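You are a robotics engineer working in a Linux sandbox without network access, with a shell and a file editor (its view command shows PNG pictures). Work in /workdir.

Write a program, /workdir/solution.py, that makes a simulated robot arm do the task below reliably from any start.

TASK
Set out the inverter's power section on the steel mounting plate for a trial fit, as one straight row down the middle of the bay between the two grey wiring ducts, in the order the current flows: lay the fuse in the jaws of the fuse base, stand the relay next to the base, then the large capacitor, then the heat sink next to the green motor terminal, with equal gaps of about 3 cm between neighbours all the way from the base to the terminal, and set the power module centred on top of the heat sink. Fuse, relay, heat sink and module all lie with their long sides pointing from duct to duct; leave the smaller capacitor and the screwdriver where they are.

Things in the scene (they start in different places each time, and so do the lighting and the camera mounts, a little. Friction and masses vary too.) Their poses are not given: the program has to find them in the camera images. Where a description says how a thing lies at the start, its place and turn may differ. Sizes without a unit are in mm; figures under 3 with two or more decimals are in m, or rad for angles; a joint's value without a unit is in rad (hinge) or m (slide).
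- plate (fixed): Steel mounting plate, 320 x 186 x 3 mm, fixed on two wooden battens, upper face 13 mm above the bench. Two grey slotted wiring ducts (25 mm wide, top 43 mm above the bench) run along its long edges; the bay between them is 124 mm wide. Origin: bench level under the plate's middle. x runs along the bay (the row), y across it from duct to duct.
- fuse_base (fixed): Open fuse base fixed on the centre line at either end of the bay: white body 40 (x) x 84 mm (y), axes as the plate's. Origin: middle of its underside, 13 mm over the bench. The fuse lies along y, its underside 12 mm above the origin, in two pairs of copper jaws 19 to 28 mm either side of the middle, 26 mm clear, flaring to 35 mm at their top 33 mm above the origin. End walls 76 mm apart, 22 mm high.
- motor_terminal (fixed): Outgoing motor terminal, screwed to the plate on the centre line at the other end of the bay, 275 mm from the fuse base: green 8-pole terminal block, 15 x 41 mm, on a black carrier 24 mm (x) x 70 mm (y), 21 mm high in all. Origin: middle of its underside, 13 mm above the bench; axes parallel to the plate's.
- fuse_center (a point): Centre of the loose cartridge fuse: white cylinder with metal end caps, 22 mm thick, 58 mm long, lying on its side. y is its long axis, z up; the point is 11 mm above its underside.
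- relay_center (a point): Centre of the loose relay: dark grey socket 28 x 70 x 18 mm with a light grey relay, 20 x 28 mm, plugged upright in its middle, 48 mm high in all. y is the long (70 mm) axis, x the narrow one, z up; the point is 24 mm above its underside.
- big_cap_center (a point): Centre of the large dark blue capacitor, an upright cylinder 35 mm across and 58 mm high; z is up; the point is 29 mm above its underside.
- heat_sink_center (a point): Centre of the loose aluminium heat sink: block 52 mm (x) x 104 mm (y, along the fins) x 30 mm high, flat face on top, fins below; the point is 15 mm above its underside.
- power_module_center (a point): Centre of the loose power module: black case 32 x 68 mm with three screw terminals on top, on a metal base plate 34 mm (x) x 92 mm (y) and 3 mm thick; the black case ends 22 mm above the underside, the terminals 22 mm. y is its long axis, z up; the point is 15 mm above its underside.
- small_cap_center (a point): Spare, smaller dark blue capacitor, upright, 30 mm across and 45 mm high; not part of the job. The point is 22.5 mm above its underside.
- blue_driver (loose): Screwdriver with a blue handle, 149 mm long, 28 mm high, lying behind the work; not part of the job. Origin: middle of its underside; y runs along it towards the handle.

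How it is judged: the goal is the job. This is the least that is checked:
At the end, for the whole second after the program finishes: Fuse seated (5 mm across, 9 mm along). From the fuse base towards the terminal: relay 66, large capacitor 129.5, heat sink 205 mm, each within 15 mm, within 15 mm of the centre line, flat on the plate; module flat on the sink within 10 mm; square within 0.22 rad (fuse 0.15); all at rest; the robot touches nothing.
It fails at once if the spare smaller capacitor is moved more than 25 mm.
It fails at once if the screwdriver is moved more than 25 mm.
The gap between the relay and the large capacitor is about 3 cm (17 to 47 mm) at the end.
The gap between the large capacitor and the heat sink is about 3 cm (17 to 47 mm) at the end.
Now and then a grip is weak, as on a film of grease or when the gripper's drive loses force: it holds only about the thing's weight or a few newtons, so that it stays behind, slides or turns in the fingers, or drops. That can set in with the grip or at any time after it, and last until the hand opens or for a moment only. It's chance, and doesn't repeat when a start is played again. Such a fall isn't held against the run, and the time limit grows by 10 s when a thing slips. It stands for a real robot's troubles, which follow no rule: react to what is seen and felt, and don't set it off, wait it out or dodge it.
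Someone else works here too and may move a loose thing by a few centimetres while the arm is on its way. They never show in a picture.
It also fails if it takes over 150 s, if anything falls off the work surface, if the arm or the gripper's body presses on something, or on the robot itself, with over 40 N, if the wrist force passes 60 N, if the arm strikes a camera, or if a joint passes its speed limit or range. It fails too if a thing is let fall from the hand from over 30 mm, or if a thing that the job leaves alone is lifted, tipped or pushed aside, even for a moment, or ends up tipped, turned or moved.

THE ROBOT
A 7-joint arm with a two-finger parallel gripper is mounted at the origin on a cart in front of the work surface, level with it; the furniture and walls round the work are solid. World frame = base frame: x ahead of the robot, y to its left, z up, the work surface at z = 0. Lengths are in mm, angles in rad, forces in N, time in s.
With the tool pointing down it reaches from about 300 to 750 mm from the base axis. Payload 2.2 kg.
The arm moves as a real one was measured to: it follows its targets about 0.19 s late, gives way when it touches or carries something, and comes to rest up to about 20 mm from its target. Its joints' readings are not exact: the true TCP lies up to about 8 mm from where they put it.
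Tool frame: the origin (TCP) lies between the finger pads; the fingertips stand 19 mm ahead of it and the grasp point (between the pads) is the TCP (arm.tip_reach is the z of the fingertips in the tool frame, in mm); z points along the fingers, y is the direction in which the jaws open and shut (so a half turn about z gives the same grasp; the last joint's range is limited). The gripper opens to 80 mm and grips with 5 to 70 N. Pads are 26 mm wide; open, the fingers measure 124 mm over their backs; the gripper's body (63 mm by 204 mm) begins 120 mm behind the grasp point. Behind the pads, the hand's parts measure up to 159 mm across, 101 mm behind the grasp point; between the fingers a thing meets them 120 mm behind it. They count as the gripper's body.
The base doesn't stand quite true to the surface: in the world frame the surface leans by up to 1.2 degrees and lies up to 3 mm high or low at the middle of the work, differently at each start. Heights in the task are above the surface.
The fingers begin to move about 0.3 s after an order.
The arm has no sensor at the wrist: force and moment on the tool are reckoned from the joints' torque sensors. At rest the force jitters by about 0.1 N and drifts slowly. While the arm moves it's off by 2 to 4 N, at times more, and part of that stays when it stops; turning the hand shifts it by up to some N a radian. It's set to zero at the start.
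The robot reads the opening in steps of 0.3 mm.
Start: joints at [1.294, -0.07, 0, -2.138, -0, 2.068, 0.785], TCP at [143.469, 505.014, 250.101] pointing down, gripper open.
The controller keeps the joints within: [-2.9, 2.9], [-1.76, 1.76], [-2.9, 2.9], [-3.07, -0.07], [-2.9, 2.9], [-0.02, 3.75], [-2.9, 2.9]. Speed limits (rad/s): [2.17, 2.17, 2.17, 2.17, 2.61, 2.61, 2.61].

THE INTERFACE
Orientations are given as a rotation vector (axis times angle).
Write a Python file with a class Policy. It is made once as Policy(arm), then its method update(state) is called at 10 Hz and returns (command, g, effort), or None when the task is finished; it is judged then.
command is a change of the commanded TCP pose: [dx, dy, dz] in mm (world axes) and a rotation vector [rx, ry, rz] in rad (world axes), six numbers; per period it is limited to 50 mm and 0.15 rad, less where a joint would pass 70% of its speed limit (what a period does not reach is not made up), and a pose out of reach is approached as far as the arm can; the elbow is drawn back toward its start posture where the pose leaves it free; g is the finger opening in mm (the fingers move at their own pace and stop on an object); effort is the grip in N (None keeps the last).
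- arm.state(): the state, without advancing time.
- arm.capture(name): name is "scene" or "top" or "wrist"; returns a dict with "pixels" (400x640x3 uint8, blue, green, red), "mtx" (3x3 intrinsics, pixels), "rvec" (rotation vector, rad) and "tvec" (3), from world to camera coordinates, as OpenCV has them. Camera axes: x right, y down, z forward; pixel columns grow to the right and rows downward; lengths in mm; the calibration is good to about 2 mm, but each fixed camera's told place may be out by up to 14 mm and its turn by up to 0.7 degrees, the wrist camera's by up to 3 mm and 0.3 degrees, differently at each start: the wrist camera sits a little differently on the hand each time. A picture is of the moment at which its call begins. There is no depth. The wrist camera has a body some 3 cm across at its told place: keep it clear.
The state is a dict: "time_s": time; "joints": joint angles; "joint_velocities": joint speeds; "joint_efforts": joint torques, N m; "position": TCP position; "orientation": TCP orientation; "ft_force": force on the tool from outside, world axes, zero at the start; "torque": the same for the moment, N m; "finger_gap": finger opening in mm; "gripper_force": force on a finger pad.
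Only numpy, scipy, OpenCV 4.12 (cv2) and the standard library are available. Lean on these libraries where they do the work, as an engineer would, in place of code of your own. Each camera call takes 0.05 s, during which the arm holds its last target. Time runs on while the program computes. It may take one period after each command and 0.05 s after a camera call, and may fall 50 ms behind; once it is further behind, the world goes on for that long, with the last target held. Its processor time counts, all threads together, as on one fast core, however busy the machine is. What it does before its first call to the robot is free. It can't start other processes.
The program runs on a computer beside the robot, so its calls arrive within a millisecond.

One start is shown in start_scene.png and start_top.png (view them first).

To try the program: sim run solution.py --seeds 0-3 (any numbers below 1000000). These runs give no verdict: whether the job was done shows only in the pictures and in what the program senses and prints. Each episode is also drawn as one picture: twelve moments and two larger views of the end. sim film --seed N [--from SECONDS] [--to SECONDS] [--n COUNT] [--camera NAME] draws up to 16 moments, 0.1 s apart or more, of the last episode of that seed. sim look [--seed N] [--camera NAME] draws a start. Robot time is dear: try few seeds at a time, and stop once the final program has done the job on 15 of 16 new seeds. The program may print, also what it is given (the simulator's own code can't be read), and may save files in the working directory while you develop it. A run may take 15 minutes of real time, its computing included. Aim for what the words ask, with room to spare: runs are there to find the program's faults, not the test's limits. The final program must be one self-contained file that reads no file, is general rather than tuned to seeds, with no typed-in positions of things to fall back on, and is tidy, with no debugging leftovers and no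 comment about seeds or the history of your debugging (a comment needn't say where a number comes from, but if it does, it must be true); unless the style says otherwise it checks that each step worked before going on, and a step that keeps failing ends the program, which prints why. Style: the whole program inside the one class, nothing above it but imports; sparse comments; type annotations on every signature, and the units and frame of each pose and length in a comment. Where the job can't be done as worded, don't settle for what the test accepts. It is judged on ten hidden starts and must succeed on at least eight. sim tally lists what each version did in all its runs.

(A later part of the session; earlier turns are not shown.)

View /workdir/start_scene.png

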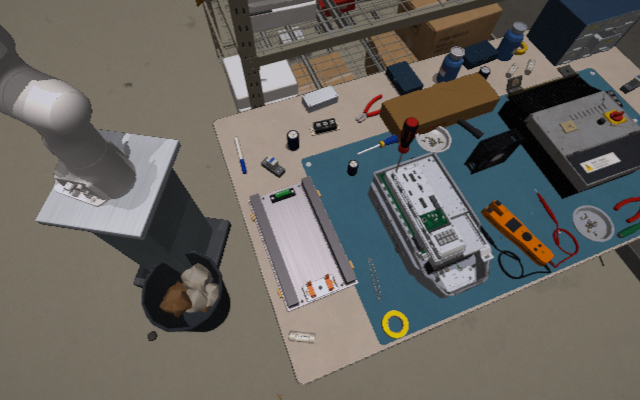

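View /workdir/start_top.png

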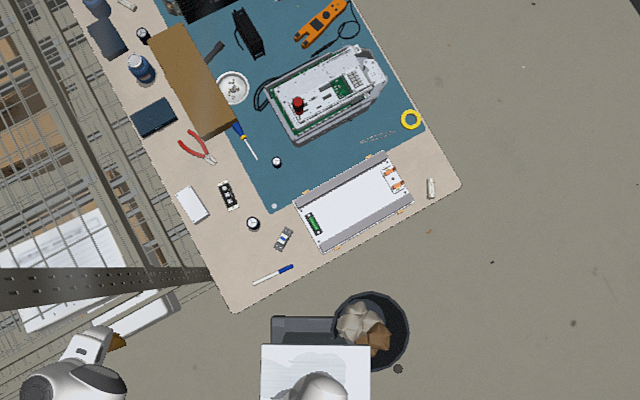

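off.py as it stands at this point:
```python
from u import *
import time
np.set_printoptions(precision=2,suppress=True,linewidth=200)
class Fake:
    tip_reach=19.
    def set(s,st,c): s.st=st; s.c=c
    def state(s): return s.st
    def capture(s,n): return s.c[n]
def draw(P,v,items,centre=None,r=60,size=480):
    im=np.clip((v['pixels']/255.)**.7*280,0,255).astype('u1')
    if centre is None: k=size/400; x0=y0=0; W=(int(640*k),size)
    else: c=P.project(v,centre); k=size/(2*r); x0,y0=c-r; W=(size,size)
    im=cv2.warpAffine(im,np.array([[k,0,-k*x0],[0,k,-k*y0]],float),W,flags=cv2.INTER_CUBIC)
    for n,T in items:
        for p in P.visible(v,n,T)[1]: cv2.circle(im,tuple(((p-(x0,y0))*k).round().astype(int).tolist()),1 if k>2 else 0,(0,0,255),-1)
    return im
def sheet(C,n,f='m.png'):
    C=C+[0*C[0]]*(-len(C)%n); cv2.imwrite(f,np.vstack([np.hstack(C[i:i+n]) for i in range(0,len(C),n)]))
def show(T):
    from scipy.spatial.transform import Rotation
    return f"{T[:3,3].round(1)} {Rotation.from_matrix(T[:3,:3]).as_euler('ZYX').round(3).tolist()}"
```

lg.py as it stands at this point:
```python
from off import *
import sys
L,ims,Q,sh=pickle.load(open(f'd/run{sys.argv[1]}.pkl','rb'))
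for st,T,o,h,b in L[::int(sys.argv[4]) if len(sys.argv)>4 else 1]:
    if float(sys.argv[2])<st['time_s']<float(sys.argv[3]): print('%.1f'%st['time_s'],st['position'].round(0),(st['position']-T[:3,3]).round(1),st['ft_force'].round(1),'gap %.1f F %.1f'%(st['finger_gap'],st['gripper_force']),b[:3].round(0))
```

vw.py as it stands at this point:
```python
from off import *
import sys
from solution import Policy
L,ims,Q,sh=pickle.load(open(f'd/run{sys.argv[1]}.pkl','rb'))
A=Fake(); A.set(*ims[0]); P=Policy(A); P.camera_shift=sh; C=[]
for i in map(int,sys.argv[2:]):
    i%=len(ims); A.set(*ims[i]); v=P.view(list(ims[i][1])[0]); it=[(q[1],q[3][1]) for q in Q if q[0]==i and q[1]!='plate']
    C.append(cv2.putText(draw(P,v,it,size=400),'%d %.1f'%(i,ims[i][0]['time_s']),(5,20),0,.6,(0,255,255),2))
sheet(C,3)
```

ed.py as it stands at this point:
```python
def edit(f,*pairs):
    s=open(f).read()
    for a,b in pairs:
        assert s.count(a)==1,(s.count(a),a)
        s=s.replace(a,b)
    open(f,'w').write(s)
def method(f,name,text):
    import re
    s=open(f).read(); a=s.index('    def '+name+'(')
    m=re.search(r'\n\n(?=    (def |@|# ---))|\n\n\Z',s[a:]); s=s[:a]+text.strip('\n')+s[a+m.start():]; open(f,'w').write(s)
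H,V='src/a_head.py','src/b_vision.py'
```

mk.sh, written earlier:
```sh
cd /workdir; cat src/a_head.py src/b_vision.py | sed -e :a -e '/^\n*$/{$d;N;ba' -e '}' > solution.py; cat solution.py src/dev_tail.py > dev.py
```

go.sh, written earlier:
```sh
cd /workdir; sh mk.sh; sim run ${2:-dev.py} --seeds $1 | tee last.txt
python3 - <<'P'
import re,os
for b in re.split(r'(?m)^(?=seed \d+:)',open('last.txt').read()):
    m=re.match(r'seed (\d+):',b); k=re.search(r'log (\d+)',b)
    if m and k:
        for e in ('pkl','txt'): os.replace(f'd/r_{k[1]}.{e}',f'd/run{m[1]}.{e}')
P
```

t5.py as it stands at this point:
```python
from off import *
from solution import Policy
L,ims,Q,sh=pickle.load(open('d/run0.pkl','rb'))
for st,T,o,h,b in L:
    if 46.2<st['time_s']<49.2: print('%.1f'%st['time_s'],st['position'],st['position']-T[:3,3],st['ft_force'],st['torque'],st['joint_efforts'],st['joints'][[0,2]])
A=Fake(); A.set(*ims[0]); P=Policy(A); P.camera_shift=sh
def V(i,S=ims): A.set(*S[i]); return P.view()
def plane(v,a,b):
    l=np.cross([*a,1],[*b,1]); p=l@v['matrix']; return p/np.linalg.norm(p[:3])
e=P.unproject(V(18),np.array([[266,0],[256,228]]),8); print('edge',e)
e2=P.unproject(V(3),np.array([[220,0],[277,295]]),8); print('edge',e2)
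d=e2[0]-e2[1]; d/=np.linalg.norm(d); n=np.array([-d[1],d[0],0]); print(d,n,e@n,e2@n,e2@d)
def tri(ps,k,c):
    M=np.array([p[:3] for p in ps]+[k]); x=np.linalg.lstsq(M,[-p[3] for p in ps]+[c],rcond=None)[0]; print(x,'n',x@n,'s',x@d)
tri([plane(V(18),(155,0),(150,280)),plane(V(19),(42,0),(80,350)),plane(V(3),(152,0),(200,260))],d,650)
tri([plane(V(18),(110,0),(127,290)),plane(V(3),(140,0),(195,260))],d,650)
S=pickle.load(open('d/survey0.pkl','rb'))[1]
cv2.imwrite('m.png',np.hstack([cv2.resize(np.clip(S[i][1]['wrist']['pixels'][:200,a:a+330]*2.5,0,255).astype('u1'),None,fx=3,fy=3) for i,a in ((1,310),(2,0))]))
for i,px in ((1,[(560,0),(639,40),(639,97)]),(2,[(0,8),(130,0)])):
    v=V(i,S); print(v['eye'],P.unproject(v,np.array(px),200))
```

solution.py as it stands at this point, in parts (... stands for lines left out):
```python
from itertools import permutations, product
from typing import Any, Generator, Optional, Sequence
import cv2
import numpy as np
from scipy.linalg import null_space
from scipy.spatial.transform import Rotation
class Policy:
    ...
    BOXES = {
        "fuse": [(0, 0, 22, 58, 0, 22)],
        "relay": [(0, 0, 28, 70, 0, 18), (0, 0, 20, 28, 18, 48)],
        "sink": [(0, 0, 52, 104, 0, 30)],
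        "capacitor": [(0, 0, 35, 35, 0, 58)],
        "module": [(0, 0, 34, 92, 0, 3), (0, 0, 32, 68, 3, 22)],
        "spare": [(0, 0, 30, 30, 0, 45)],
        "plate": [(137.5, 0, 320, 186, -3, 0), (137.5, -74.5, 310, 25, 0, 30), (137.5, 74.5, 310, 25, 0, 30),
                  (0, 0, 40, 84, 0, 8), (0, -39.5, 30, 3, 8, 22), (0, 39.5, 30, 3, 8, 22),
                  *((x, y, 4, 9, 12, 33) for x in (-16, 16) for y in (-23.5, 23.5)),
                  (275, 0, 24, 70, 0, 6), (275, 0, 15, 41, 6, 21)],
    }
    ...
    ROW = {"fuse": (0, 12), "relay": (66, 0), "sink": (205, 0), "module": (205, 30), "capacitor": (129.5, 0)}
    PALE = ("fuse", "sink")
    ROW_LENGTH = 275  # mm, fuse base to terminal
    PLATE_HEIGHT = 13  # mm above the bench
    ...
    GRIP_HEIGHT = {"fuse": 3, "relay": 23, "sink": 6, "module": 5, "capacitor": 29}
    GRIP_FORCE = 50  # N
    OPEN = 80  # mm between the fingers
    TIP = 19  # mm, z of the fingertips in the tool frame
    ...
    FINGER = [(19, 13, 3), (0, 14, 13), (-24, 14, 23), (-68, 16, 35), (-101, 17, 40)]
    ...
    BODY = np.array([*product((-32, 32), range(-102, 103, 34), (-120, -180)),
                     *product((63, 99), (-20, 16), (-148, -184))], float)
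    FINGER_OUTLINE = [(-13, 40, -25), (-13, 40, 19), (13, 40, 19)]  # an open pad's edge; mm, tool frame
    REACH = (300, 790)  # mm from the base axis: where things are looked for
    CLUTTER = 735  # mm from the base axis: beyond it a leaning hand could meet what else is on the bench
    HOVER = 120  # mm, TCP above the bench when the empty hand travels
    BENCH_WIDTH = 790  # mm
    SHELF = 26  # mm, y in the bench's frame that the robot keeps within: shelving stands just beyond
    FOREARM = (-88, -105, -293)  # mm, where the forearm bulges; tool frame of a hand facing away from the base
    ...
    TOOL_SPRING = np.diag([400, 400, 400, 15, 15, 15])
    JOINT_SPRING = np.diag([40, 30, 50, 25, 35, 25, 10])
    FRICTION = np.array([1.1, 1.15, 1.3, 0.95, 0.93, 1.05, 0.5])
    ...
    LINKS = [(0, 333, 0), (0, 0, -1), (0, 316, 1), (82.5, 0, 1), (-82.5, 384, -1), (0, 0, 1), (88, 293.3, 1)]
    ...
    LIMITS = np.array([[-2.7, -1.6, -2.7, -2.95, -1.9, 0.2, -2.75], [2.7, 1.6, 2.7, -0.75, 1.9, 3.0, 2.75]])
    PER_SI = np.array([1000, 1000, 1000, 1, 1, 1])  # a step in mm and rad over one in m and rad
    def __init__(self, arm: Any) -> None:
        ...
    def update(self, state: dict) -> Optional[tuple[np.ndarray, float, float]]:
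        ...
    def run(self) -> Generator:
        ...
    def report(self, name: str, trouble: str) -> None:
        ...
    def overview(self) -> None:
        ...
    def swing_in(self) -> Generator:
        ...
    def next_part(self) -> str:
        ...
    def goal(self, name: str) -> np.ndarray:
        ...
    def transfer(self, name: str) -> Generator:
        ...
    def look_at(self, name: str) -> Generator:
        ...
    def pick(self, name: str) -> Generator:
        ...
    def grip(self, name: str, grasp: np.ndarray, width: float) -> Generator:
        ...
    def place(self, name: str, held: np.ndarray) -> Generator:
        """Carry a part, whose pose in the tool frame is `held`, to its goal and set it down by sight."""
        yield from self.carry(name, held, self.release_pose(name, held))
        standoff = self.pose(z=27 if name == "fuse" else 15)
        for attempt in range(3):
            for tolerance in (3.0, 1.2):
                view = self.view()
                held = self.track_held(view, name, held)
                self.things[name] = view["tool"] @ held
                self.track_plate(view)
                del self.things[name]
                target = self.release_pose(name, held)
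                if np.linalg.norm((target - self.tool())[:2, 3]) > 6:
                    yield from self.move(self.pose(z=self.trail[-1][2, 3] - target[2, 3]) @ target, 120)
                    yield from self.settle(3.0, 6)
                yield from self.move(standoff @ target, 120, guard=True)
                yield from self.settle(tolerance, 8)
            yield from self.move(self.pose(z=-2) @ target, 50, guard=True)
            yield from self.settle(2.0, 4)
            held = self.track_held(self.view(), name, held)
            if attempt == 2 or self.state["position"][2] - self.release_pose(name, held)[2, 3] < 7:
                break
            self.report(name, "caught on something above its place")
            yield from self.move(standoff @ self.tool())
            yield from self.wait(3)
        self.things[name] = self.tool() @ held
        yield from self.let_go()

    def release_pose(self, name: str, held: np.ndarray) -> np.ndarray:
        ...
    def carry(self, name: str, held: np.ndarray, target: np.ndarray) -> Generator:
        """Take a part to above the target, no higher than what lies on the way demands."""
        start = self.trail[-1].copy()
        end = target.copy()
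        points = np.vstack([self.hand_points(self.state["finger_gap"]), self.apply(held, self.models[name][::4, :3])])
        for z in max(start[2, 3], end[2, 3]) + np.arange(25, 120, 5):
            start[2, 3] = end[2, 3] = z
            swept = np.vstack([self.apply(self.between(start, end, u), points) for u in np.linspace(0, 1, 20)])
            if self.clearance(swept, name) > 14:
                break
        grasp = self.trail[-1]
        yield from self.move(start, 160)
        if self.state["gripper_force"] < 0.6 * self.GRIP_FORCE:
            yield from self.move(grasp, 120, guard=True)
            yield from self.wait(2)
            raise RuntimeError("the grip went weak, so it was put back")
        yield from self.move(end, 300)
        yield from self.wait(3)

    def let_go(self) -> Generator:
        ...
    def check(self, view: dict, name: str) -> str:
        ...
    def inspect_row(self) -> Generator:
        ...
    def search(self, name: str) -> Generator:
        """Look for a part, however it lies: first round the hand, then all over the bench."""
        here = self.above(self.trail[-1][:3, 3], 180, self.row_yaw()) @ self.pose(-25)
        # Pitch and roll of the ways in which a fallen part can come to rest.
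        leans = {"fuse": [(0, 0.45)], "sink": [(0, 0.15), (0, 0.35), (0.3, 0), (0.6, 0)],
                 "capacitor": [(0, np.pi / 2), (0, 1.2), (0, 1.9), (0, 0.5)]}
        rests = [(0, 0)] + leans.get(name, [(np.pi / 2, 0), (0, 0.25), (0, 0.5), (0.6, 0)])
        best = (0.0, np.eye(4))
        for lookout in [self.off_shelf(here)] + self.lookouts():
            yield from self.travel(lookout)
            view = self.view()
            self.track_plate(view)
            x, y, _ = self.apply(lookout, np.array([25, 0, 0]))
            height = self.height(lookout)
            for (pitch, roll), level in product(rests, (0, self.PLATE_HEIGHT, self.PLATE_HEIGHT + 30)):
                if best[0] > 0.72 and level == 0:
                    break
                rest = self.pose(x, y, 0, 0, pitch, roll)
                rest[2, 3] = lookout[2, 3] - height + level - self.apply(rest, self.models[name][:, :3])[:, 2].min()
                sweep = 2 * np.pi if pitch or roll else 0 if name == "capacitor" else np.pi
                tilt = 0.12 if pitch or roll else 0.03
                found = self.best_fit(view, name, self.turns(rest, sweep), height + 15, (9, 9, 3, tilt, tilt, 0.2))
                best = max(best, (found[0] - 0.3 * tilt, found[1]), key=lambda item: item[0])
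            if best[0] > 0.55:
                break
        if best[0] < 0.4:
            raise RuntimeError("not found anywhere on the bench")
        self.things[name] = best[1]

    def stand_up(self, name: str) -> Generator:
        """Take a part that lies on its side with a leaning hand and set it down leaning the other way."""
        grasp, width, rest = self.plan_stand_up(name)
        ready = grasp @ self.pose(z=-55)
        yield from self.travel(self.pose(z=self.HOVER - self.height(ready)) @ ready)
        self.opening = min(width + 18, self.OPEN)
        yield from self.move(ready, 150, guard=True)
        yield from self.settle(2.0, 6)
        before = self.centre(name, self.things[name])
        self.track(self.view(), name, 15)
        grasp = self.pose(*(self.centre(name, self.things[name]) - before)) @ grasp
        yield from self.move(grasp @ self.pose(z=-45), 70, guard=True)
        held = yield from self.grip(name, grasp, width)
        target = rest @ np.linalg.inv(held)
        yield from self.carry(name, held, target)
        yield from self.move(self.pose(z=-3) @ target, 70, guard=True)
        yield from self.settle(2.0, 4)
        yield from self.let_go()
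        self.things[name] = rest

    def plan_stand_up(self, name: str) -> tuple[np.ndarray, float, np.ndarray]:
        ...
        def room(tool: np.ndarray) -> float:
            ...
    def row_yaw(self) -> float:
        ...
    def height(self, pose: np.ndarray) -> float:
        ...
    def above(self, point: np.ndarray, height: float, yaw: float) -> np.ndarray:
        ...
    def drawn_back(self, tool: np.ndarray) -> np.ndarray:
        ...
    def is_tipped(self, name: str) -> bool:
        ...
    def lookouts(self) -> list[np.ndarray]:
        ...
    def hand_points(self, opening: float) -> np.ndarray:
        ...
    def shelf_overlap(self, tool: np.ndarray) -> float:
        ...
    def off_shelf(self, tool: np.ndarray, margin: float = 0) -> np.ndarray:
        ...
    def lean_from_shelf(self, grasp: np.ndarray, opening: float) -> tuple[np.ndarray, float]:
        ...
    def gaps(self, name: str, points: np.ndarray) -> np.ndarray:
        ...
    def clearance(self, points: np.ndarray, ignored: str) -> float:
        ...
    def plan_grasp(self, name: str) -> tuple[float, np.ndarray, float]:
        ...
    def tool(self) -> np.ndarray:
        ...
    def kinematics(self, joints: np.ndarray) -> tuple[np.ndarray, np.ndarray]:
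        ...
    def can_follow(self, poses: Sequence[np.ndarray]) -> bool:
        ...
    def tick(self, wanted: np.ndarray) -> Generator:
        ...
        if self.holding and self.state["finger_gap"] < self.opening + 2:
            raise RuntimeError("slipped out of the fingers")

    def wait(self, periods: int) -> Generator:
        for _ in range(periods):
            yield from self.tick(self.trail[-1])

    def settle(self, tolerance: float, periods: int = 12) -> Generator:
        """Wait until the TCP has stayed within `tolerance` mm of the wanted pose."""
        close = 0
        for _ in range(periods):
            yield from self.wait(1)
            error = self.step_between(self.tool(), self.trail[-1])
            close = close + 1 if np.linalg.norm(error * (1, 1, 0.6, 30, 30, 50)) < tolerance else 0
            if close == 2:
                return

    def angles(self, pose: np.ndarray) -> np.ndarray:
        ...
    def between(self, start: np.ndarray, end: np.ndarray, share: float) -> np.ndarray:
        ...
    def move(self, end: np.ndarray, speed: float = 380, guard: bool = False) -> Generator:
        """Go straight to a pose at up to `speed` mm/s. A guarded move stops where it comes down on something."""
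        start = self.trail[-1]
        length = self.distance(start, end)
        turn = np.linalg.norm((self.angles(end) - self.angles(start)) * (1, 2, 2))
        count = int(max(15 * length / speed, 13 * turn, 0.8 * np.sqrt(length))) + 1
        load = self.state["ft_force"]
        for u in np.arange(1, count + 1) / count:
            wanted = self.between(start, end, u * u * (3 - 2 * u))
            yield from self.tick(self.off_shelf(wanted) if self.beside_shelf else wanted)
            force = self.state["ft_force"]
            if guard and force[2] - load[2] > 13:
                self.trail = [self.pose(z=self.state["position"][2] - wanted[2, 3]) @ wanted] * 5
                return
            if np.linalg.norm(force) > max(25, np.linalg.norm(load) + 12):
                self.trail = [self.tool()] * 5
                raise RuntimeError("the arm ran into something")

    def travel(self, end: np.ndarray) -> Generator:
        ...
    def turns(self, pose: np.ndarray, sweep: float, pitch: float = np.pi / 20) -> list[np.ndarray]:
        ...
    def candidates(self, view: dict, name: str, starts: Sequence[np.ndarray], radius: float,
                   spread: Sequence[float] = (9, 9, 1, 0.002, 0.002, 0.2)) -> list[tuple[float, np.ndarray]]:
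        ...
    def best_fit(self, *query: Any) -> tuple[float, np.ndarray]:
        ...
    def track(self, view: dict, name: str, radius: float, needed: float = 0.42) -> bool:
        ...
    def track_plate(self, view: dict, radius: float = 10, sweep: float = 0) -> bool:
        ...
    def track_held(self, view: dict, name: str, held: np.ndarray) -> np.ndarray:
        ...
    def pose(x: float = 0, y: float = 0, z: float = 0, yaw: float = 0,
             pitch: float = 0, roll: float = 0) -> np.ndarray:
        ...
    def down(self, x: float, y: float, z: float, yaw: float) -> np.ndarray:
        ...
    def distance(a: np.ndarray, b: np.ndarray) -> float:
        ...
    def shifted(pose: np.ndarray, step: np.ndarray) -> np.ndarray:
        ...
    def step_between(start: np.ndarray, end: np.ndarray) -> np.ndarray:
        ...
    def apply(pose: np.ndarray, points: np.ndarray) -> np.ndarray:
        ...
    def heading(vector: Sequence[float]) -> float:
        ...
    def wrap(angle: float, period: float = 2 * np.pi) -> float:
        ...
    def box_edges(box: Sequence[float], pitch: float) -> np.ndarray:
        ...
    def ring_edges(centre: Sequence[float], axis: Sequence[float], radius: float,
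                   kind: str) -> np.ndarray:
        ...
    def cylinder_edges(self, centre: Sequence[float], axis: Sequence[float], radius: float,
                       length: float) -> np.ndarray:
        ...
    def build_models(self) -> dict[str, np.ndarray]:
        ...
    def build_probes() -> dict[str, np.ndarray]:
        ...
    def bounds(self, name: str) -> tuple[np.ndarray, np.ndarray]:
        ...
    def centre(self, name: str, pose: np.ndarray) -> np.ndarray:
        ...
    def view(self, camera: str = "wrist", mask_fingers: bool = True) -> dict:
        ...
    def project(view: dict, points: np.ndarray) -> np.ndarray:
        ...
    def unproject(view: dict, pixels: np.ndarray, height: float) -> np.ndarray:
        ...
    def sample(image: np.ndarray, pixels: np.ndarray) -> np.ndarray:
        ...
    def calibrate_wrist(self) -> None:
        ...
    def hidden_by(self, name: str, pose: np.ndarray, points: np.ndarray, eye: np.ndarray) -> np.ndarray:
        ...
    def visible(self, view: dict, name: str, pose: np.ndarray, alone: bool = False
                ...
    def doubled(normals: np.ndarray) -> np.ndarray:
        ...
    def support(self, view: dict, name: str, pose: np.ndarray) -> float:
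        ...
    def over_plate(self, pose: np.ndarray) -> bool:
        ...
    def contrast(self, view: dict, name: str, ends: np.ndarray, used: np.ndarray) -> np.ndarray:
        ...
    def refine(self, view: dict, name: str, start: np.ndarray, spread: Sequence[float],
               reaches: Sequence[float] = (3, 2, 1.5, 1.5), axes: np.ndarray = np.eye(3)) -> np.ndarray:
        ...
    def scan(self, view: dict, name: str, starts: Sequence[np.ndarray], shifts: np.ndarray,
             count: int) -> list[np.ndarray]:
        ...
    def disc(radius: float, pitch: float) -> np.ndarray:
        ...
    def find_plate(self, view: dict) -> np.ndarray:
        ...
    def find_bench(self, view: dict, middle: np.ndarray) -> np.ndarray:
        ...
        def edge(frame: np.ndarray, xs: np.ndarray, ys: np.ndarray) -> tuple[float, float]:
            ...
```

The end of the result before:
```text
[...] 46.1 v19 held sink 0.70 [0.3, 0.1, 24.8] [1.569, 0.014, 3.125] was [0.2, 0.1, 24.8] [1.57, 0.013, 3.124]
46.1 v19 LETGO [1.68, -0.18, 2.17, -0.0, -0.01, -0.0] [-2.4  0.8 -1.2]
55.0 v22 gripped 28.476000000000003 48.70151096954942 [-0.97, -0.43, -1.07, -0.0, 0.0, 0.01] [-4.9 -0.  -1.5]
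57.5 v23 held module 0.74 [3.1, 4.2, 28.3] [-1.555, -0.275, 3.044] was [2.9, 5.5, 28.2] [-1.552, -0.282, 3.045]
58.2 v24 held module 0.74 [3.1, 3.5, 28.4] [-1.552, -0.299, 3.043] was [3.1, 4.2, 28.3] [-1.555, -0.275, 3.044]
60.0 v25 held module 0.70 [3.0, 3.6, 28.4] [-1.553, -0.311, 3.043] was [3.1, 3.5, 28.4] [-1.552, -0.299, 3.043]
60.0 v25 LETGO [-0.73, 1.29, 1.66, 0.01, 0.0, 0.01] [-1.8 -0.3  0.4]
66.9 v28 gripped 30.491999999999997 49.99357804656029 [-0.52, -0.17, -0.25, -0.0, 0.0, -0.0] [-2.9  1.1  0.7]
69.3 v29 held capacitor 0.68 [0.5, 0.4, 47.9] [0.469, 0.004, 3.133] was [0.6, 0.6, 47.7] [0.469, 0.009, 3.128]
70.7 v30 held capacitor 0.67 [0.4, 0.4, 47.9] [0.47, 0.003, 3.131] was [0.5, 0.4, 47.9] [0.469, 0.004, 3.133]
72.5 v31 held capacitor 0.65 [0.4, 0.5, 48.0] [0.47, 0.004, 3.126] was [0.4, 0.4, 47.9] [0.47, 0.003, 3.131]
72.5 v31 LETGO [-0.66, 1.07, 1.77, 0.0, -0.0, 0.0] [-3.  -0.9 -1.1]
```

```bash
cd /workdir; cat > wk.py <<'E'
from off import *
import sys
for s in sys.argv[1:]:
    L=pickle.load(open(f'd/run{s}.pkl','rb'))[0]
    print(s,' '.join('%.1f:z%.0f/g%.1f/F%.0f'%(st['time_s'],st['position'][2],st['finger_gap'],st['gripper_force']) for st,T,o,h,b in L if h and st['gripper_force']<45))
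E
python3 wk.py 0 4 16; python3 lg.py 4 12 14.3; python3 lg.py 4 25.5 29.6; python3 lg.py 0 62.5 65.5 2; grep -E '^(1[4-9]|2|30)' d/run4.txt | cut -c1-150; python3 vw.py 4 4 5 7 8 9 10 11 27 -1; cp m.png m2.png; python3 vw.py 16 4 5 6 7 11 -1
```

View /workdir/m2.png

View /workdir/m.png

```text
0 62.8:z59/g31.5/F28 62.9:z62/g34.0/F4
4 12.4:z32/g19.4/F19 12.5:z33/g20.2/F13 12.6:z38/g20.2/F13 12.7:z46/g20.2/F13 12.8:z59/g20.2/F13 12.9:z73/g20.2/F13 13.0:z87/g20.2/F13 13.1:z97/g20.2/F13 13.2:z100/g20.2/F13 13.3:z96/g20.2/F13 13.4:z89/g20.2/F13 13.5:z80/g20.2/F13 13.6:z70/g20.2/F13 13.7:z58/g20.2/F13 13.8:z47/g20.2/F13 13.9:z37/g20.2/F13 14.0:z31/g20.2/F13
16 27.2:z46/g19.4/F21 27.3:z49/g20.7/F3
12.0 [ 628. -324.   32.] [ 0.8 -1.  -0.8] [1.8 3.4 0.3] gap 37.8 F 0.0 [-1. -1.  6.]
12.1 [ 628. -325.   32.] [ 0.5 -1.6 -0.8] [2.2 3.4 0.1] gap 28.2 F 0.0 [-1. -1.  6.]
12.2 [ 628. -325.   32.] [ 0.7 -1.2 -0.8] [2.3 3.7 0.2] gap 19.2 F 50.1 [-1. -0.  6.]
12.3 [ 628. -324.   32.] [ 1.  -0.5 -4.4] [2.4 3.5 0.2] gap 19.2 F 50.0 [-1. -0.  7.]
12.4 [ 629. -324.   32.] [  1.2  -0.2 -13.5] [ 2.3  4.  -0.1] gap 19.4 F 19.1 [-2. -0.  7.]
12.5 [ 629. -324.   33.] [  1.4  -0.3 -24.9] [ 2.8  4.1 -0.9] gap 20.2 F 13.3 [-2. -0.  7.]
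12.6 [ 628. -324.   38.] [  1.   -0.6 -33.9] [ 2.   4.1 -0.8] gap 20.2 F 13.2 [-2. -0.  6.]
12.7 [ 628. -324.   46.] [  0.8  -0.8 -37.7] [ 1.5  2.8 -0.3] gap 20.2 F 13.2 [-2. -0.  6.]
12.8 [ 628. -324.   59.] [  0.9  -0.6 -34.6] [ 1.9  2.1 -0.9] gap 20.2 F 13.2 [-2. -0.  6.]
12.9 [ 629. -324.   73.] [  1.4  -0.2 -23.9] [ 0.3  2.2 -0.5] gap 20.2 F 13.2 [-2. -0.  6.]
13.0 [ 629. -323.   87.] [ 2.2  0.  -7.8] [1.1 2.6 0.2] gap 20.2 F 13.2 [-2. -0.  6.]
13.1 [ 630. -324.   97.] [ 2.9 -0.3  8.2] [0.4 3.1 0.7] gap 20.2 F 13.2 [-3. -0.  5.]
13.2 [ 631. -325.  100.] [ 3.5 -1.1 19.9] [1.8 2.9 1.8] gap 20.2 F 13.2 [-3.  0.  5.]
13.3 [ 629. -324.   96.] [ 1.2 -0.9 26.3] [2.1 3.5 2.3] gap 20.2 F 13.2 [-3.  0.  5.]
13.4 [ 626. -323.   89.] [-1.6  0.3 30. ] [1.2 3.7 1.3] gap 20.2 F 13.2 [-3.  0.  5.]
13.5 [ 624. -322.   80.] [-3.2  1.4 31.2] [1.2 2.7 0.4] gap 20.2 F 13.2 [-3.  0.  5.]
13.6 [ 624. -322.   70.] [-3.2  1.6 29.2] [1.7 2.9 0.9] gap 20.2 F 13.2 [-3. -0.  5.]
13.7 [ 625. -322.   58.] [-2.4  1.1 23.4] [ 1.6  3.9 -0.3] gap 20.2 F 13.2 [-2. -0.  5.]
13.8 [ 626. -323.   47.] [-1.7  0.4 14.1] [ 2.8  2.  -1. ] gap 20.2 F 13.2 [-2. -0.  5.]
13.9 [ 626. -323.   37.] [-1.7  0.3  4.5] [ 2.9  2.9 -0.7] gap 20.2 F 13.2 [-2. -0.  5.]
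14.0 [ 625. -323.   31.] [-2.6  0.7 -1.4] [3.5 2.2 1.2] gap 20.2 F 13.2 [-2. -0.  6.]
14.1 [ 625. -323.   31.] [-2.4  0.8 -1.7] [2.8 2.2 0.6] gap 20.2 F 13.2 [-1. -1.  6.]
14.2 [ 625. -322.   31.] [-1.9  0.9 -1.3] [2.7 2.6 0.2] gap 20.2 F 13.2 [-1. -1.  6.]
25.6 [ 612. -179.   93.] [4.9 5.  1.8] [ 1.8  3.6 -0.6] gap 17.6 F 50.0 [-4. -2.  6.]
25.7 [ 610. -182.   93.] [3.3 1.9 4.8] [ 3.   3.7 -0.2] gap 17.6 F 50.0 [-4. -3.  5.]
25.8 [ 608. -186.   92.] [-0.1 -3.5  9.4] [2.9 3.3 0.7] gap 17.6 F 50.0 [-4. -2.  5.]
25.9 [ 607. -188.   91.] [-1.  -5.4 10.9] [2.9 4.2 1.2] gap 17.6 F 50.0 [-4. -2.  5.]
26.0 [ 607. -188.   88.] [-1.6 -5.2  7.7] [2.7 4.4 0.6] gap 17.6 F 50.0 [-4. -1.  6.]
26.1 [ 605. -187.   84.] [-3.8 -4.4  4.4] [3.  4.6 0.5] gap 17.6 F 50.0 [-4. -0.  5.]
26.2 [ 604. -186.   83.] [-4.4 -3.9  3. ] [3.8 4.  0.3] gap 17.6 F 50.0 [-3.  0.  5.]
26.3 [ 604. -186.   83.] [-4.2 -3.3  3. ] [ 3.2  4.2 -0.1] gap 17.6 F 50.0 [-3.  1.  5.]
26.4 [ 604. -185.   82.] [-4.1 -2.5  2.6] [ 2.9  4.  -0.3] gap 17.6 F 50.0 [-2.  1.  4.]
26.5 [ 604. -184.   82.] [-4.1 -1.7  1.9] [ 2.2  3.8 -0.3] gap 17.6 F 50.0 [-1.  1.  4.]
26.6 [ 604. -184.   81.] [-4.2 -1.1  1.2] [ 2.1  3.9 -0.1] gap 17.6 F 50.0 [-1.  1.  4.]
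26.7 [ 604. -183.   81.] [-3.9 -0.8  0.7] [ 1.8  4.2 -0. ] gap 17.6 F 50.0 [-0.  1.  4.]
26.8 [ 605. -183.   80.] [-3.6 -0.6  0.7] [ 1.6  4.4 -0.1] gap 17.6 F 50.0 [0. 2. 4.]
27.0 [ 606. -183.   80.] [-2.8 -0.6  0.6] [ 1.2  4.6 -0.1] gap 17.6 F 50.0 [1. 2. 3.]
27.1 [ 607. -183.   80.] [-1.7 -0.6  0.3] [1.4 4.7 0.9] gap 17.6 F 50.0 [1. 2. 3.]
27.2 [ 608. -183.   79.] [-1.  -0.5 -0.3] [1.9 5.  0.7] gap 17.6 F 50.0 [1. 2. 3.]
27.3 [ 608. -183.   79.] [-1.  -0.5  0.7] [1.9 5.  0.9] gap 17.6 F 50.0 [1. 2. 4.]
27.4 [ 608. -183.   79.] [-0.9 -0.5  3.3] [1.9 5.  1.1] gap 17.6 F 50.0 [1. 2. 4.]
27.5 [ 608. -183.   79.] [-0.9 -0.4  7.1] [1.8 4.9 1.4] gap 17.6 F 50.0 [2. 2. 4.]
27.6 [ 608. -183.   78.] [-0.4 -0.5 10.5] [1.8 4.9 1.4] gap 17.6 F 50.0 [2. 2. 4.]
27.7 [ 609. -183.   75.] [ 0.2 -0.5 12.8] [2.1 4.2 1.7] gap 17.6 F 50.0 [2. 2. 4.]
27.8 [ 609. -183.   72.] [ 0.3 -0.5 13.6] [1.9 4.1 0.4] gap 17.6 F 50.0 [2. 2. 4.]
27.9 [ 609. -183.   67.] [ 0.2 -0.4 13. ] [1.5 4.2 1.1] gap 17.6 F 50.0 [2. 2. 4.]
28.0 [ 609. -183.   63.] [ 0.5 -0.4 10.9] [0.8 3.1 1.1] gap 17.6 F 50.0 [2. 2. 4.]
28.1 [ 609. -183.   58.] [ 1.  -0.6  7.8] [-3.2  3.8 12.8] gap 17.6 F 50.0 [1. 2. 4.]
28.2 [ 610. -184.   59.] [ 2.  -1.   8.1] [0.  2.8 3.1] gap 17.6 F 50.0 [1. 3. 3.]
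28.3 [ 611. -184.   59.] [ 2.1 -1.   8.1] [-0.1  2.9  3.5] gap 17.6 F 50.0 [1. 3. 2.]
28.4 [ 611. -184.   59.] [ 2.1 -1.   8.1] [-0.1  2.6  3.6] gap 17.6 F 50.0 [0. 3. 2.]
28.5 [ 611. -184.   59.] [ 2.1 -1.   8.1] [-0.   2.5  4. ] gap 17.6 F 50.0 [0. 3. 1.]
28.6 [ 611. -184.   59.] [ 2.1 -1.   8. ] [-0.   2.4  4.5] gap 17.6 F 50.0 [-0.  3.  0.]
28.7 [ 611. -184.   59.] [ 2.1 -1.   8. ] [-0.1  2.3  4.8] gap 17.6 F 50.0 [-0.  3. -1.]
28.8 [ 611. -184.   59.] [ 2.1 -1.   8. ] [-0.2  2.4  5.2] gap 17.6 F 50.0 [-1.  4. -1.]
28.9 [ 611. -184.   59.] [ 2.1 -1.   8. ] [-0.3  2.3  5.7] gap 17.6 F 50.0 [-1.  4. -2.]
29.0 [ 610. -183.   58.] [ 1.8 -0.8  7.3] [1.5 2.9 0.8] gap 23.9 F 0.0 [-1.  4. -3.]
29.1 [ 608. -182.   53.] [-0.3  0.2  2.6] [ 1.7  4.1 -0.2] gap 30.0 F 0.0 [-1.  4. -3.]
29.2 [ 607. -182.   48.] [-1.6  0.9 -5.8] [ 1.7  3.6 -1.3] gap 31.0 F 0.6 [-1.  4. -3.]
29.3 [ 607. -182.   47.] [ -1.4   0.7 -15.2] [-0.5  4.   2.4] gap 31.0 F 2.2 [-1.  4. -2.]
29.4 [ 608. -182.   48.] [ -1.    0.6 -26.3] [ 0.9  4.  -1.7] gap 31.0 F 0.2 [-1.  3. -2.]
29.5 [ 609. -182.   51.] [ -0.1   0.2 -37.9] [ 0.4  3.2 -3.1] gap 31.0 F 0.0 [-1.  3. -2.]
62.5 [624. 350.  59.] [-0.4 -0.2  0.3] [ 2.  -1.  -1.5] gap 32.0 F 50.2 [-1.  1.  5.]
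62.7 [624. 350.  59.] [ -0.4  -0.2 -12.2] [ 2.1 -1.2 -1.6] gap 32.0 F 50.0 [-0.  1.  5.]
62.9 [626. 351.  62.] [  1.8   1.  -36.4] [ 1.2 -0.8 -2.8] gap 34.0 F 3.5 [-1.  1.  5.]
63.1 [628. 352.  82.] [  4.2   2.  -44.3] [ 3.8 -1.8  0.5] gap 30.2 F 50.0 [-1.  1.  5.]
63.3 [628. 351. 115.] [  4.1   1.5 -23.3] [ 3.5 -2.  -1.1] gap 30.2 F 50.0 [-2.  0.  5.]
63.5 [628. 351. 139.] [ 5.  14.   1.1] [ 1.6 -3.2 -0.7] gap 30.2 F 50.0 [-3.  0.  4.]
63.7 [626. 346. 141.] [ 7.  41.1  2.8] [ 2.4 -1.7 -1.1] gap 30.2 F 50.0 [-3.  0.  4.]
63.9 [627. 321. 135.] [12.2 63.7 -3.6] [ 3.1 -1.9 -1.6] gap 30.2 F 50.0 [-3.  0.  4.]
64.1 [627. 280. 134.] [18.4 77.  -4.8] [ 1.8 -1.5 -0.4] gap 30.2 F 50.0 [-3.  0.  4.]
64.3 [624. 224. 136.] [20.6 77.9 -2.7] [ 2.  -1.7  0.3] gap 30.2 F 50.0 [-3.  0.  4.]
64.5 [616. 165. 137.] [18.6 70.2 -1.4] [ 1.6 -1.3 -0.6] gap 30.2 F 50.0 [-4.  1.  4.]
64.7 [608. 109. 138.] [13.8 54.8 -0.8] [ 3.3 -0.9 -2.9] gap 30.2 F 50.0 [-4.  1.  4.]
64.9 [599.  63. 138.] [ 7.7 31.9 -0.3] [ 1.7 -1.4 -1.5] gap 30.2 F 50.0 [-4.  1.  4.]
65.1 [593.  34. 138.] [1.5 6.4 0.1] [ 3.3 -3.3 -1.4] gap 30.2 F 50.0 [-4.  2.  4.]
65.3 [589.  29. 139.] [-1.7  1.4  0.5] [ 2.8 -1.8 -2. ] gap 30.2 F 50.0 [-4.  2.  4.]
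14.1 v4 LETGO [-2.44, 0.84, -1.71, 0.0, 0.01, 0.0] [2.8 2.2 0.6]
17.3 v5 plate True 0.70 [606.8, -185.2, 18.6] [1.987, 0.01, 0.006]
17.3 v5 fit fuse 199 0.62 [626.9, -324.0, 8.2] [-0.78, 0.001, -0.02] d [-0.4, -0.6, 0.7] h 0.9
17.3 v5 fit fuse 199 0.63 [628.0, -324.1, 18.3] [-0.749, 0.001, 0.01] d [0.6, -0.6, -2.1] h 11.1
17.3 v5 fit fuse 199 0.55 [629.5, -321.7, 46.8] [-0.833, -0.001, -0.02] d [2.2, 1.7, -3.6] h 39.6
17.3 v5 fit fuse 199 0.63 [623.7, -331.7, 20.0] [2.522, -0.017, 0.475] d [-3.7, -8.3, 0.1] h 12.7
17.3 v5 fit fuse 199 0.59 [626.8, -329.6, 33.4] [2.516, 0.012, 0.462] d [-0.5, -6.1, 0.4] h 26.0
17.3 v5 fit fuse 199 0.54 [546.8, -211.4, 66.7] [-2.619, 0.01, 0.324] d [-80.5, 112.0, 3.7] h 60.6
19.7 v6 fit fuse 12 0.67 [628.4, -322.3, 16.3] [-0.745, -0.0, 0.01] d [0.5, 1.7, -2.0] h 9.1
19.7 v6 fit fuse 70 0.68 [628.3, -322.2, 16.9] [-0.735, -0.0, 0.01] d [0.3, 1.9, -1.5] h 9.6
20.7 v7 fit fuse 12 0.70 [628.2, -321.8, 13.8] [-0.738, -0.0, 0.011] d [-0.2, 0.6, -2.6] h 6.5
20.7 v7 fit fuse 60 0.69 [628.2, -321.8, 13.7] [-0.739, -0.0, 0.011] d [-0.2, 0.6, -2.6] h 6.5
21.8 v7 GRIP fuse open 44 room 71.0
23.8 v7 gripped 17.64 49.99711453914642 [-0.47, 0.78, -0.98, 0.0, 0.0, 0.0] [ 1.8  2.  -0.3]
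25.7 v8 held fuse 0.47 [0.1, -0.1, 21.1] [1.57, 0.004, -3.133] was [-0.2, 0.9, 21.0] [1.573, 0.003, -3.132]
25.7 v8 plate True 0.56 [608.3, -182.6, 19.8] [1.989, 0.01, 0.005]
26.8 v9 held fuse 0.53 [0.3, -0.2, 21.1] [1.571, 0.004, -3.133] was [0.1, -0.1, 21.1] [1.57, 0.004, -3.133]
26.8 v9 plate True 0.60 [608.5, -182.5, 19.5] [1.991, 0.01, 0.005]
28.6 v10 held fuse 0.58 [0.1, -0.3, 21.2] [1.57, 0.0, -3.133] was [0.3, -0.2, 21.1] [1.571, 0.004, -3.133]
28.6 v10 LETGO [2.1, -1.03, 8.05, -0.0, -0.0, 0.0] [-0.   2.4  4.5]
30.6 v11 plate True 0.62 [608.4, -183.1, 19.5] [1.989, 0.009, 0.004]
30.6 v11 fit fuse 14 0.60 [608.8, -185.6, 31.5] [1.992, 0.009, 0.004] d [0.4, -2.6, -0.1] h 24.9
```

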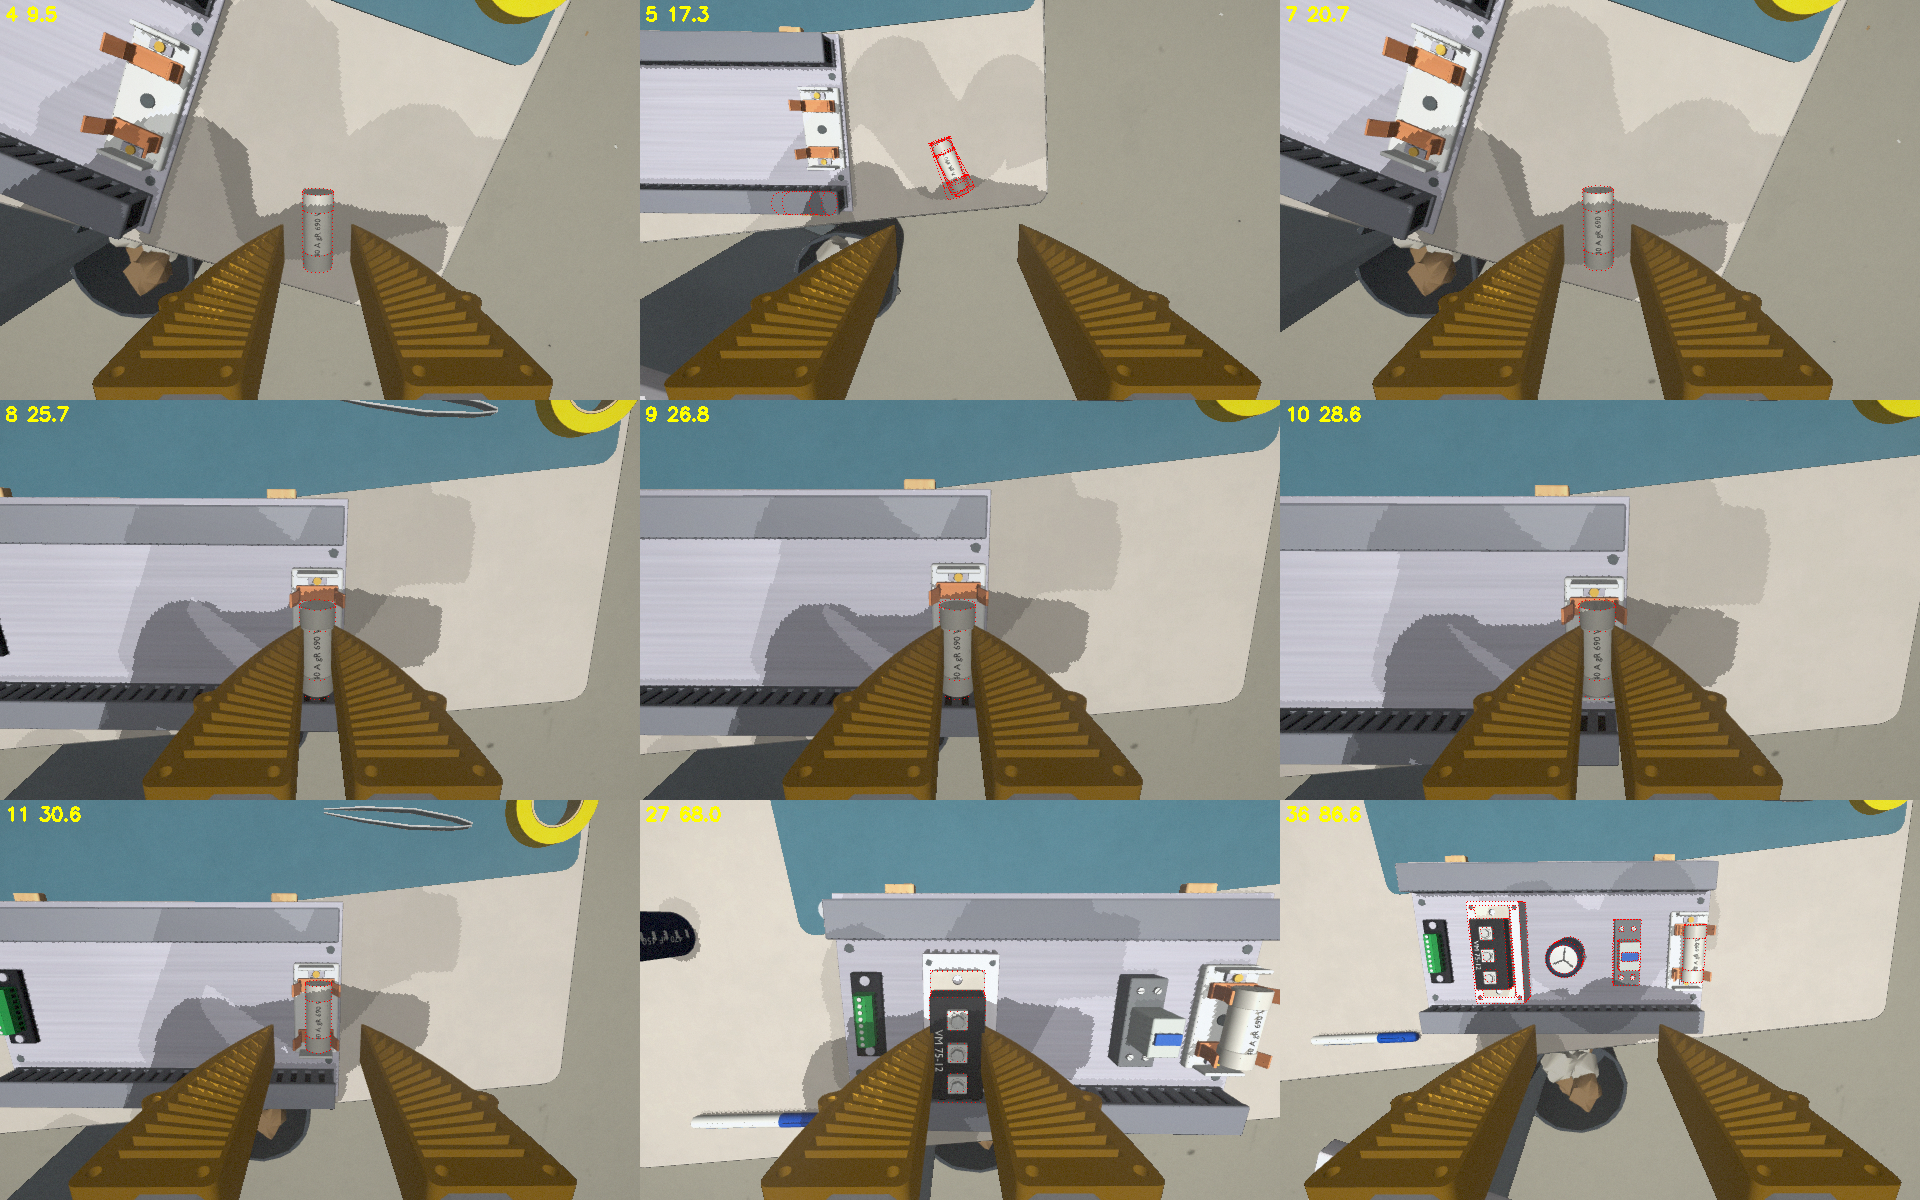

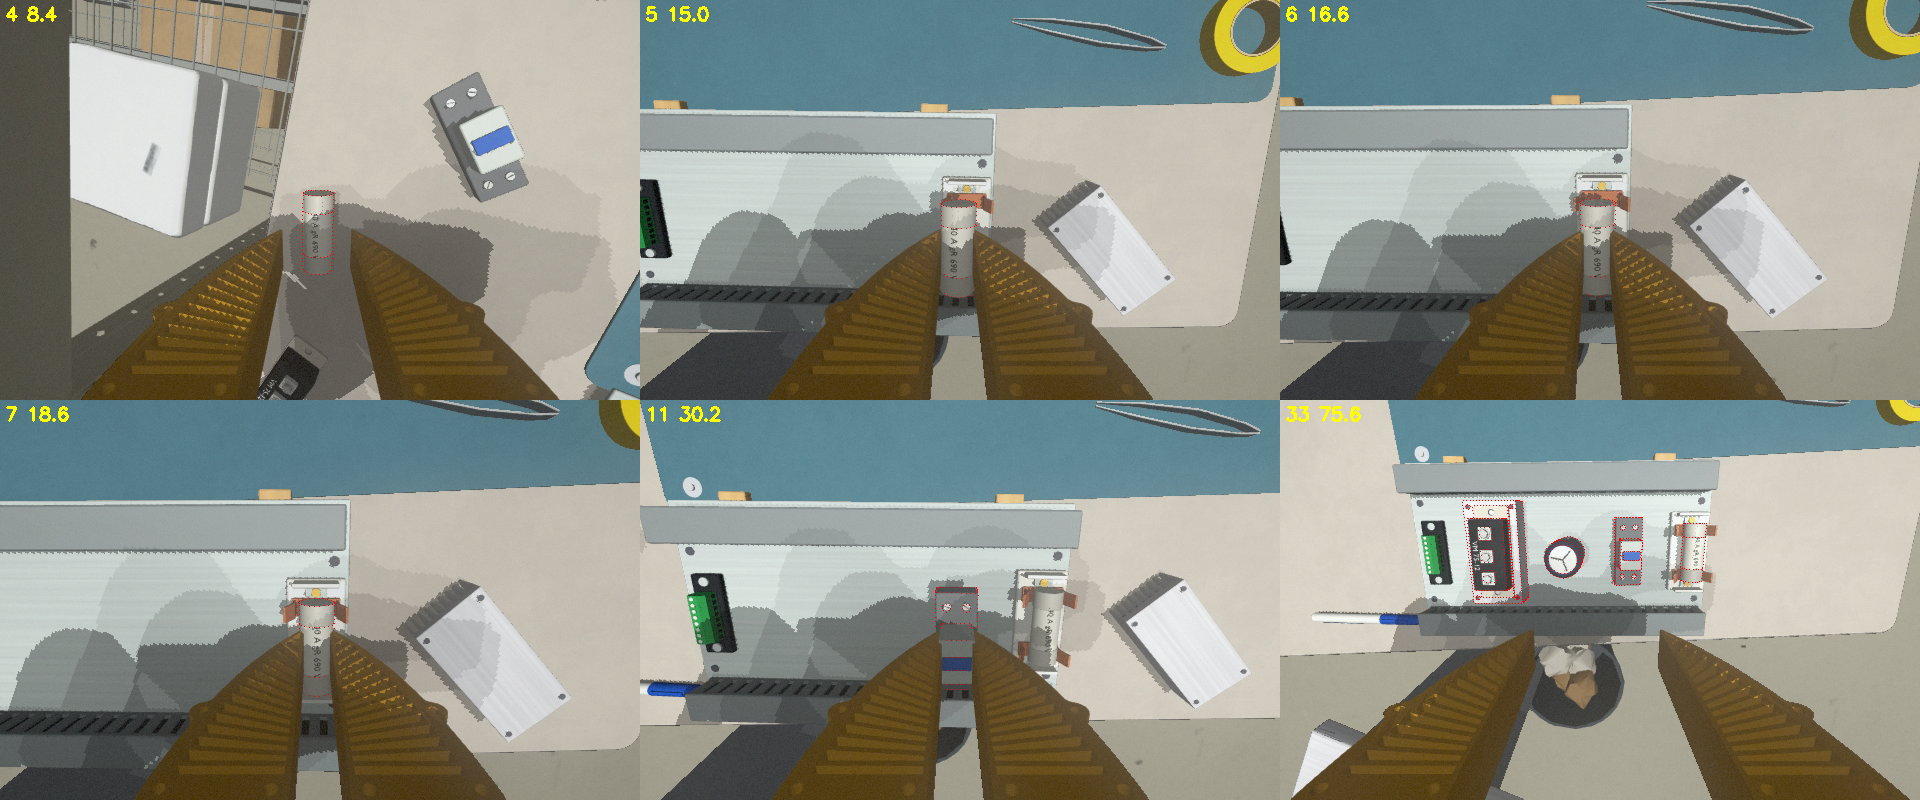

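```bash
cd /workdir; python3 - <<'E'
from ed import *
edit(H,
('''        grasp = self.trail[-1]
        yield from self.move(start, 160)
        if self.state["gripper_force"] < 0.6 * self.GRIP_FORCE:
            yield from self.move(grasp, 120, guard=True)
            yield from self.wait(2)
''','''        grasp = self.trail[-1]
        for step in self.move(start, 130):
            yield step
            if self.state["gripper_force"] < 0.6 * self.GRIP_FORCE:
                self.things[name] = grasp @ held
                self.hold_height()
                yield from self.move(grasp, 120, guard=True)
    '''),
('''                self.trail = [self.pose(z=self.state["position"][2] - wanted[2, 3]) @ wanted] * 5
''','''                self.hold_height()
'''),
('''    def settle(''','''    def hold_height(self) -> None:
        self.trail = [self.pose(z=self.state["position"][2] - self.trail[-1][2, 3]) @ self.trail[-1]] * 5

    def settle('''),
('''        self.things[name] = self.tool() @ held
        yield from self.let_go()
''','''        self.things[name] = self.tool() @ held
        self.hold_height()
        yield from self.let_go()
'''),
('for tolerance in (3.0, 1.2):','for tolerance, periods in ((3.0, 7), (1.2, 12)):'),('self.settle(tolerance, 8)','self.settle(tolerance, periods)'),
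('''                found = self.best_fit(view, name, self.turns(rest, sweep), height + 15, (9, 9, 3, tilt, tilt, 0.2))
                best = max(best, (found[0] - 0.3 * tilt, found[1]), key=lambda item: item[0])
''','''                for score, pose in self.candidates(view, name, self.turns(rest, sweep), height + 15,
                                                   (9, 9, 25 * tilt, tilt, tilt, 0.2)):
                    score -= 0.3 * tilt + 0.012 * self.unrest(name, pose)
                    best = max(best, (score, pose), key=lambda item: item[0])
'''),
('if best[0] > 0.72 and level == 0:','if best[0] > (0.6 if name == "fuse" else 0.72) and level == 0:'),
('''    def stand_up(''','''    def unrest(self, name: str, pose: np.ndarray) -> float:
        """By how many mm a part would float, sink into something or overhang what it lies on."""
        points = self.apply(pose, self.models[name][:, :3])
        above_bench = self.apply(np.linalg.inv(self.things["plate"]), points)[:, 2] + self.PLATE_HEIGHT
        gaps = np.minimum.reduce([above_bench] + [self.gaps(other, points) for other in self.things if other != name])
        footing = cv2.convexHull(points[gaps < max(gaps.min(), 0) + 6, :2].astype(np.float32))
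        overhang = -cv2.pointPolygonTest(footing, tuple(self.centre(name, pose)[:2]), True)
        return max(abs(gaps.min()) - 3, 0) + np.clip(overhang, 0, 12)

    def stand_up('''))
E
sh mk.sh; cat > src/hook.py <<'E'

_Dev=Policy
class Policy(_Dev):
    done=()
    def place(s,name,held):
        if name in MESS and name not in s.done:
            s.done+=(name,); dx,dy,yaw,pitch,roll,z=MESS[name]
            T=s.release_pose(name,held); T=T@s.pose(dx,dy,0,yaw)@s.pose(pitch=pitch,roll=roll)
            T[2,3]+=s.things['plate'][2,3]+z-s.apply(T@held,s.models[name][:,:3])[:,2].min()
            yield from s.carry(name,held,T); yield from s.move(T,80,guard=True); yield from s.wait(3)
            s.holding=s.closed=False; s.opening=80.; yield from s.wait(4)
            yield from s.move(s.pose(z=25)@T@s.pose(z=-60),150)
            raise RuntimeError('TEST upset')
        yield from super().place(name,held)
E
cat > t8.py <<'E'
from off import *
from solution import Policy
L,ims,Q,sh=pickle.load(open('d/run0.pkl','rb'))
A=Fake(); A.set(*ims[1]); P=Policy(A); P.overview(); rng=np.random.default_rng(0)
for name,vi in (('capacitor',30),('relay',12),('module',24)):
  res=[]
  for k in range(40):
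    P.things=dict([q for q in Q if q[0]==vi][0][4]); P.things.pop(name,0); P.state=ims[vi][0]; P.trail=[P.tool()]*5
    while 1:
        x,y=(rng.uniform(40,250),rng.uniform(-35,35)) if k%2 else (rng.uniform(320,470),rng.uniform(-130,130))
        T=P.things['plate']@P.pose(x,y,0,rng.uniform(0,6.28),np.pi/2); T[2,3]+=P.things['plate'][2,3]-13*(1-k%2)-P.apply(T,P.models[name][:,:3])[:,2].min()
        if P.unrest(name,T)<1: break
    P.things[name]=T; t=time.time()
    try: g,w,r=P.plan_stand_up(name); o='up' if r[2,2]>.9 else 'turn'
    except RuntimeError: o='FAIL'
    if o=='turn':
        P.things[name]=r
        try: g,w,r=P.plan_stand_up(name); o+='+up' if r[2,2]>.9 else '+turn'
        except RuntimeError: o+='+FAIL'
    res.append(('bay' if k%2 else 'bench',o,round(time.time()-t)))
  from collections import Counter; print(name,Counter(res))
E
OMP_NUM_THREADS=1 python3 t8.py
(cat dev.py; echo "MESS={'capacitor':(10,0,0,-.85,0,4),'relay':(0,45,0,0,.95,4)}"; cat src/hook.py) > dev2.py; sh go.sh 2 dev2.py
```

```text
capacitor Counter({('bay', 'FAIL', 0): 14, ('bench', 'turn+up', 1): 7, ('bench', 'up', 1): 5, ('bench', 'FAIL', 0): 4, ('bay', 'up', 1): 3, ('bay', 'turn+up', 1): 2, ('bench', 'up', 0): 2, ('bench', 'turn+up', 2): 1, ('bay', 'up', 0): 1, ('bench', 'up', 2): 1})
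relay Counter({('bay', 'turn+up', 1): 13, ('bench', 'turn+up', 1): 8, ('bench', 'FAIL', 0): 7, ('bench', 'up', 1): 4, ('bay', 'FAIL', 0): 4, ('bay', 'up', 0): 2, ('bench', 'turn+up', 2): 1, ('bay', 'up', 1): 1})
module Counter({('bay', 'FAIL', 0): 10, ('bench', 'turn+up', 1): 9, ('bench', 'up', 1): 7, ('bay', 'turn+up', 1): 5, ('bay', 'up', 1): 5, ('bench', 'FAIL', 0): 3, ('bench', 'turn+up', 2): 1})
seed 2: stopped at 85.27 s: the arm or the gripper's body pressed on something with over 40 N (arm wrist2 on driver_in_screw_c0) (85.27 s, 2.9 s of it while the program computed)
  peaks (forces smoothed over 0.04 s; joint_speed as a share of its limit): {'wrist_N': 19.43, 'joint_speed': 0.62}; upsets: ['relay was moved 19 mm at 6.0 s']
  printed:
    log 457506
    33 s, relay: TEST upset.
seed 2 drawn, picture: /workdir/pics/film_13_2.png
1 run
```

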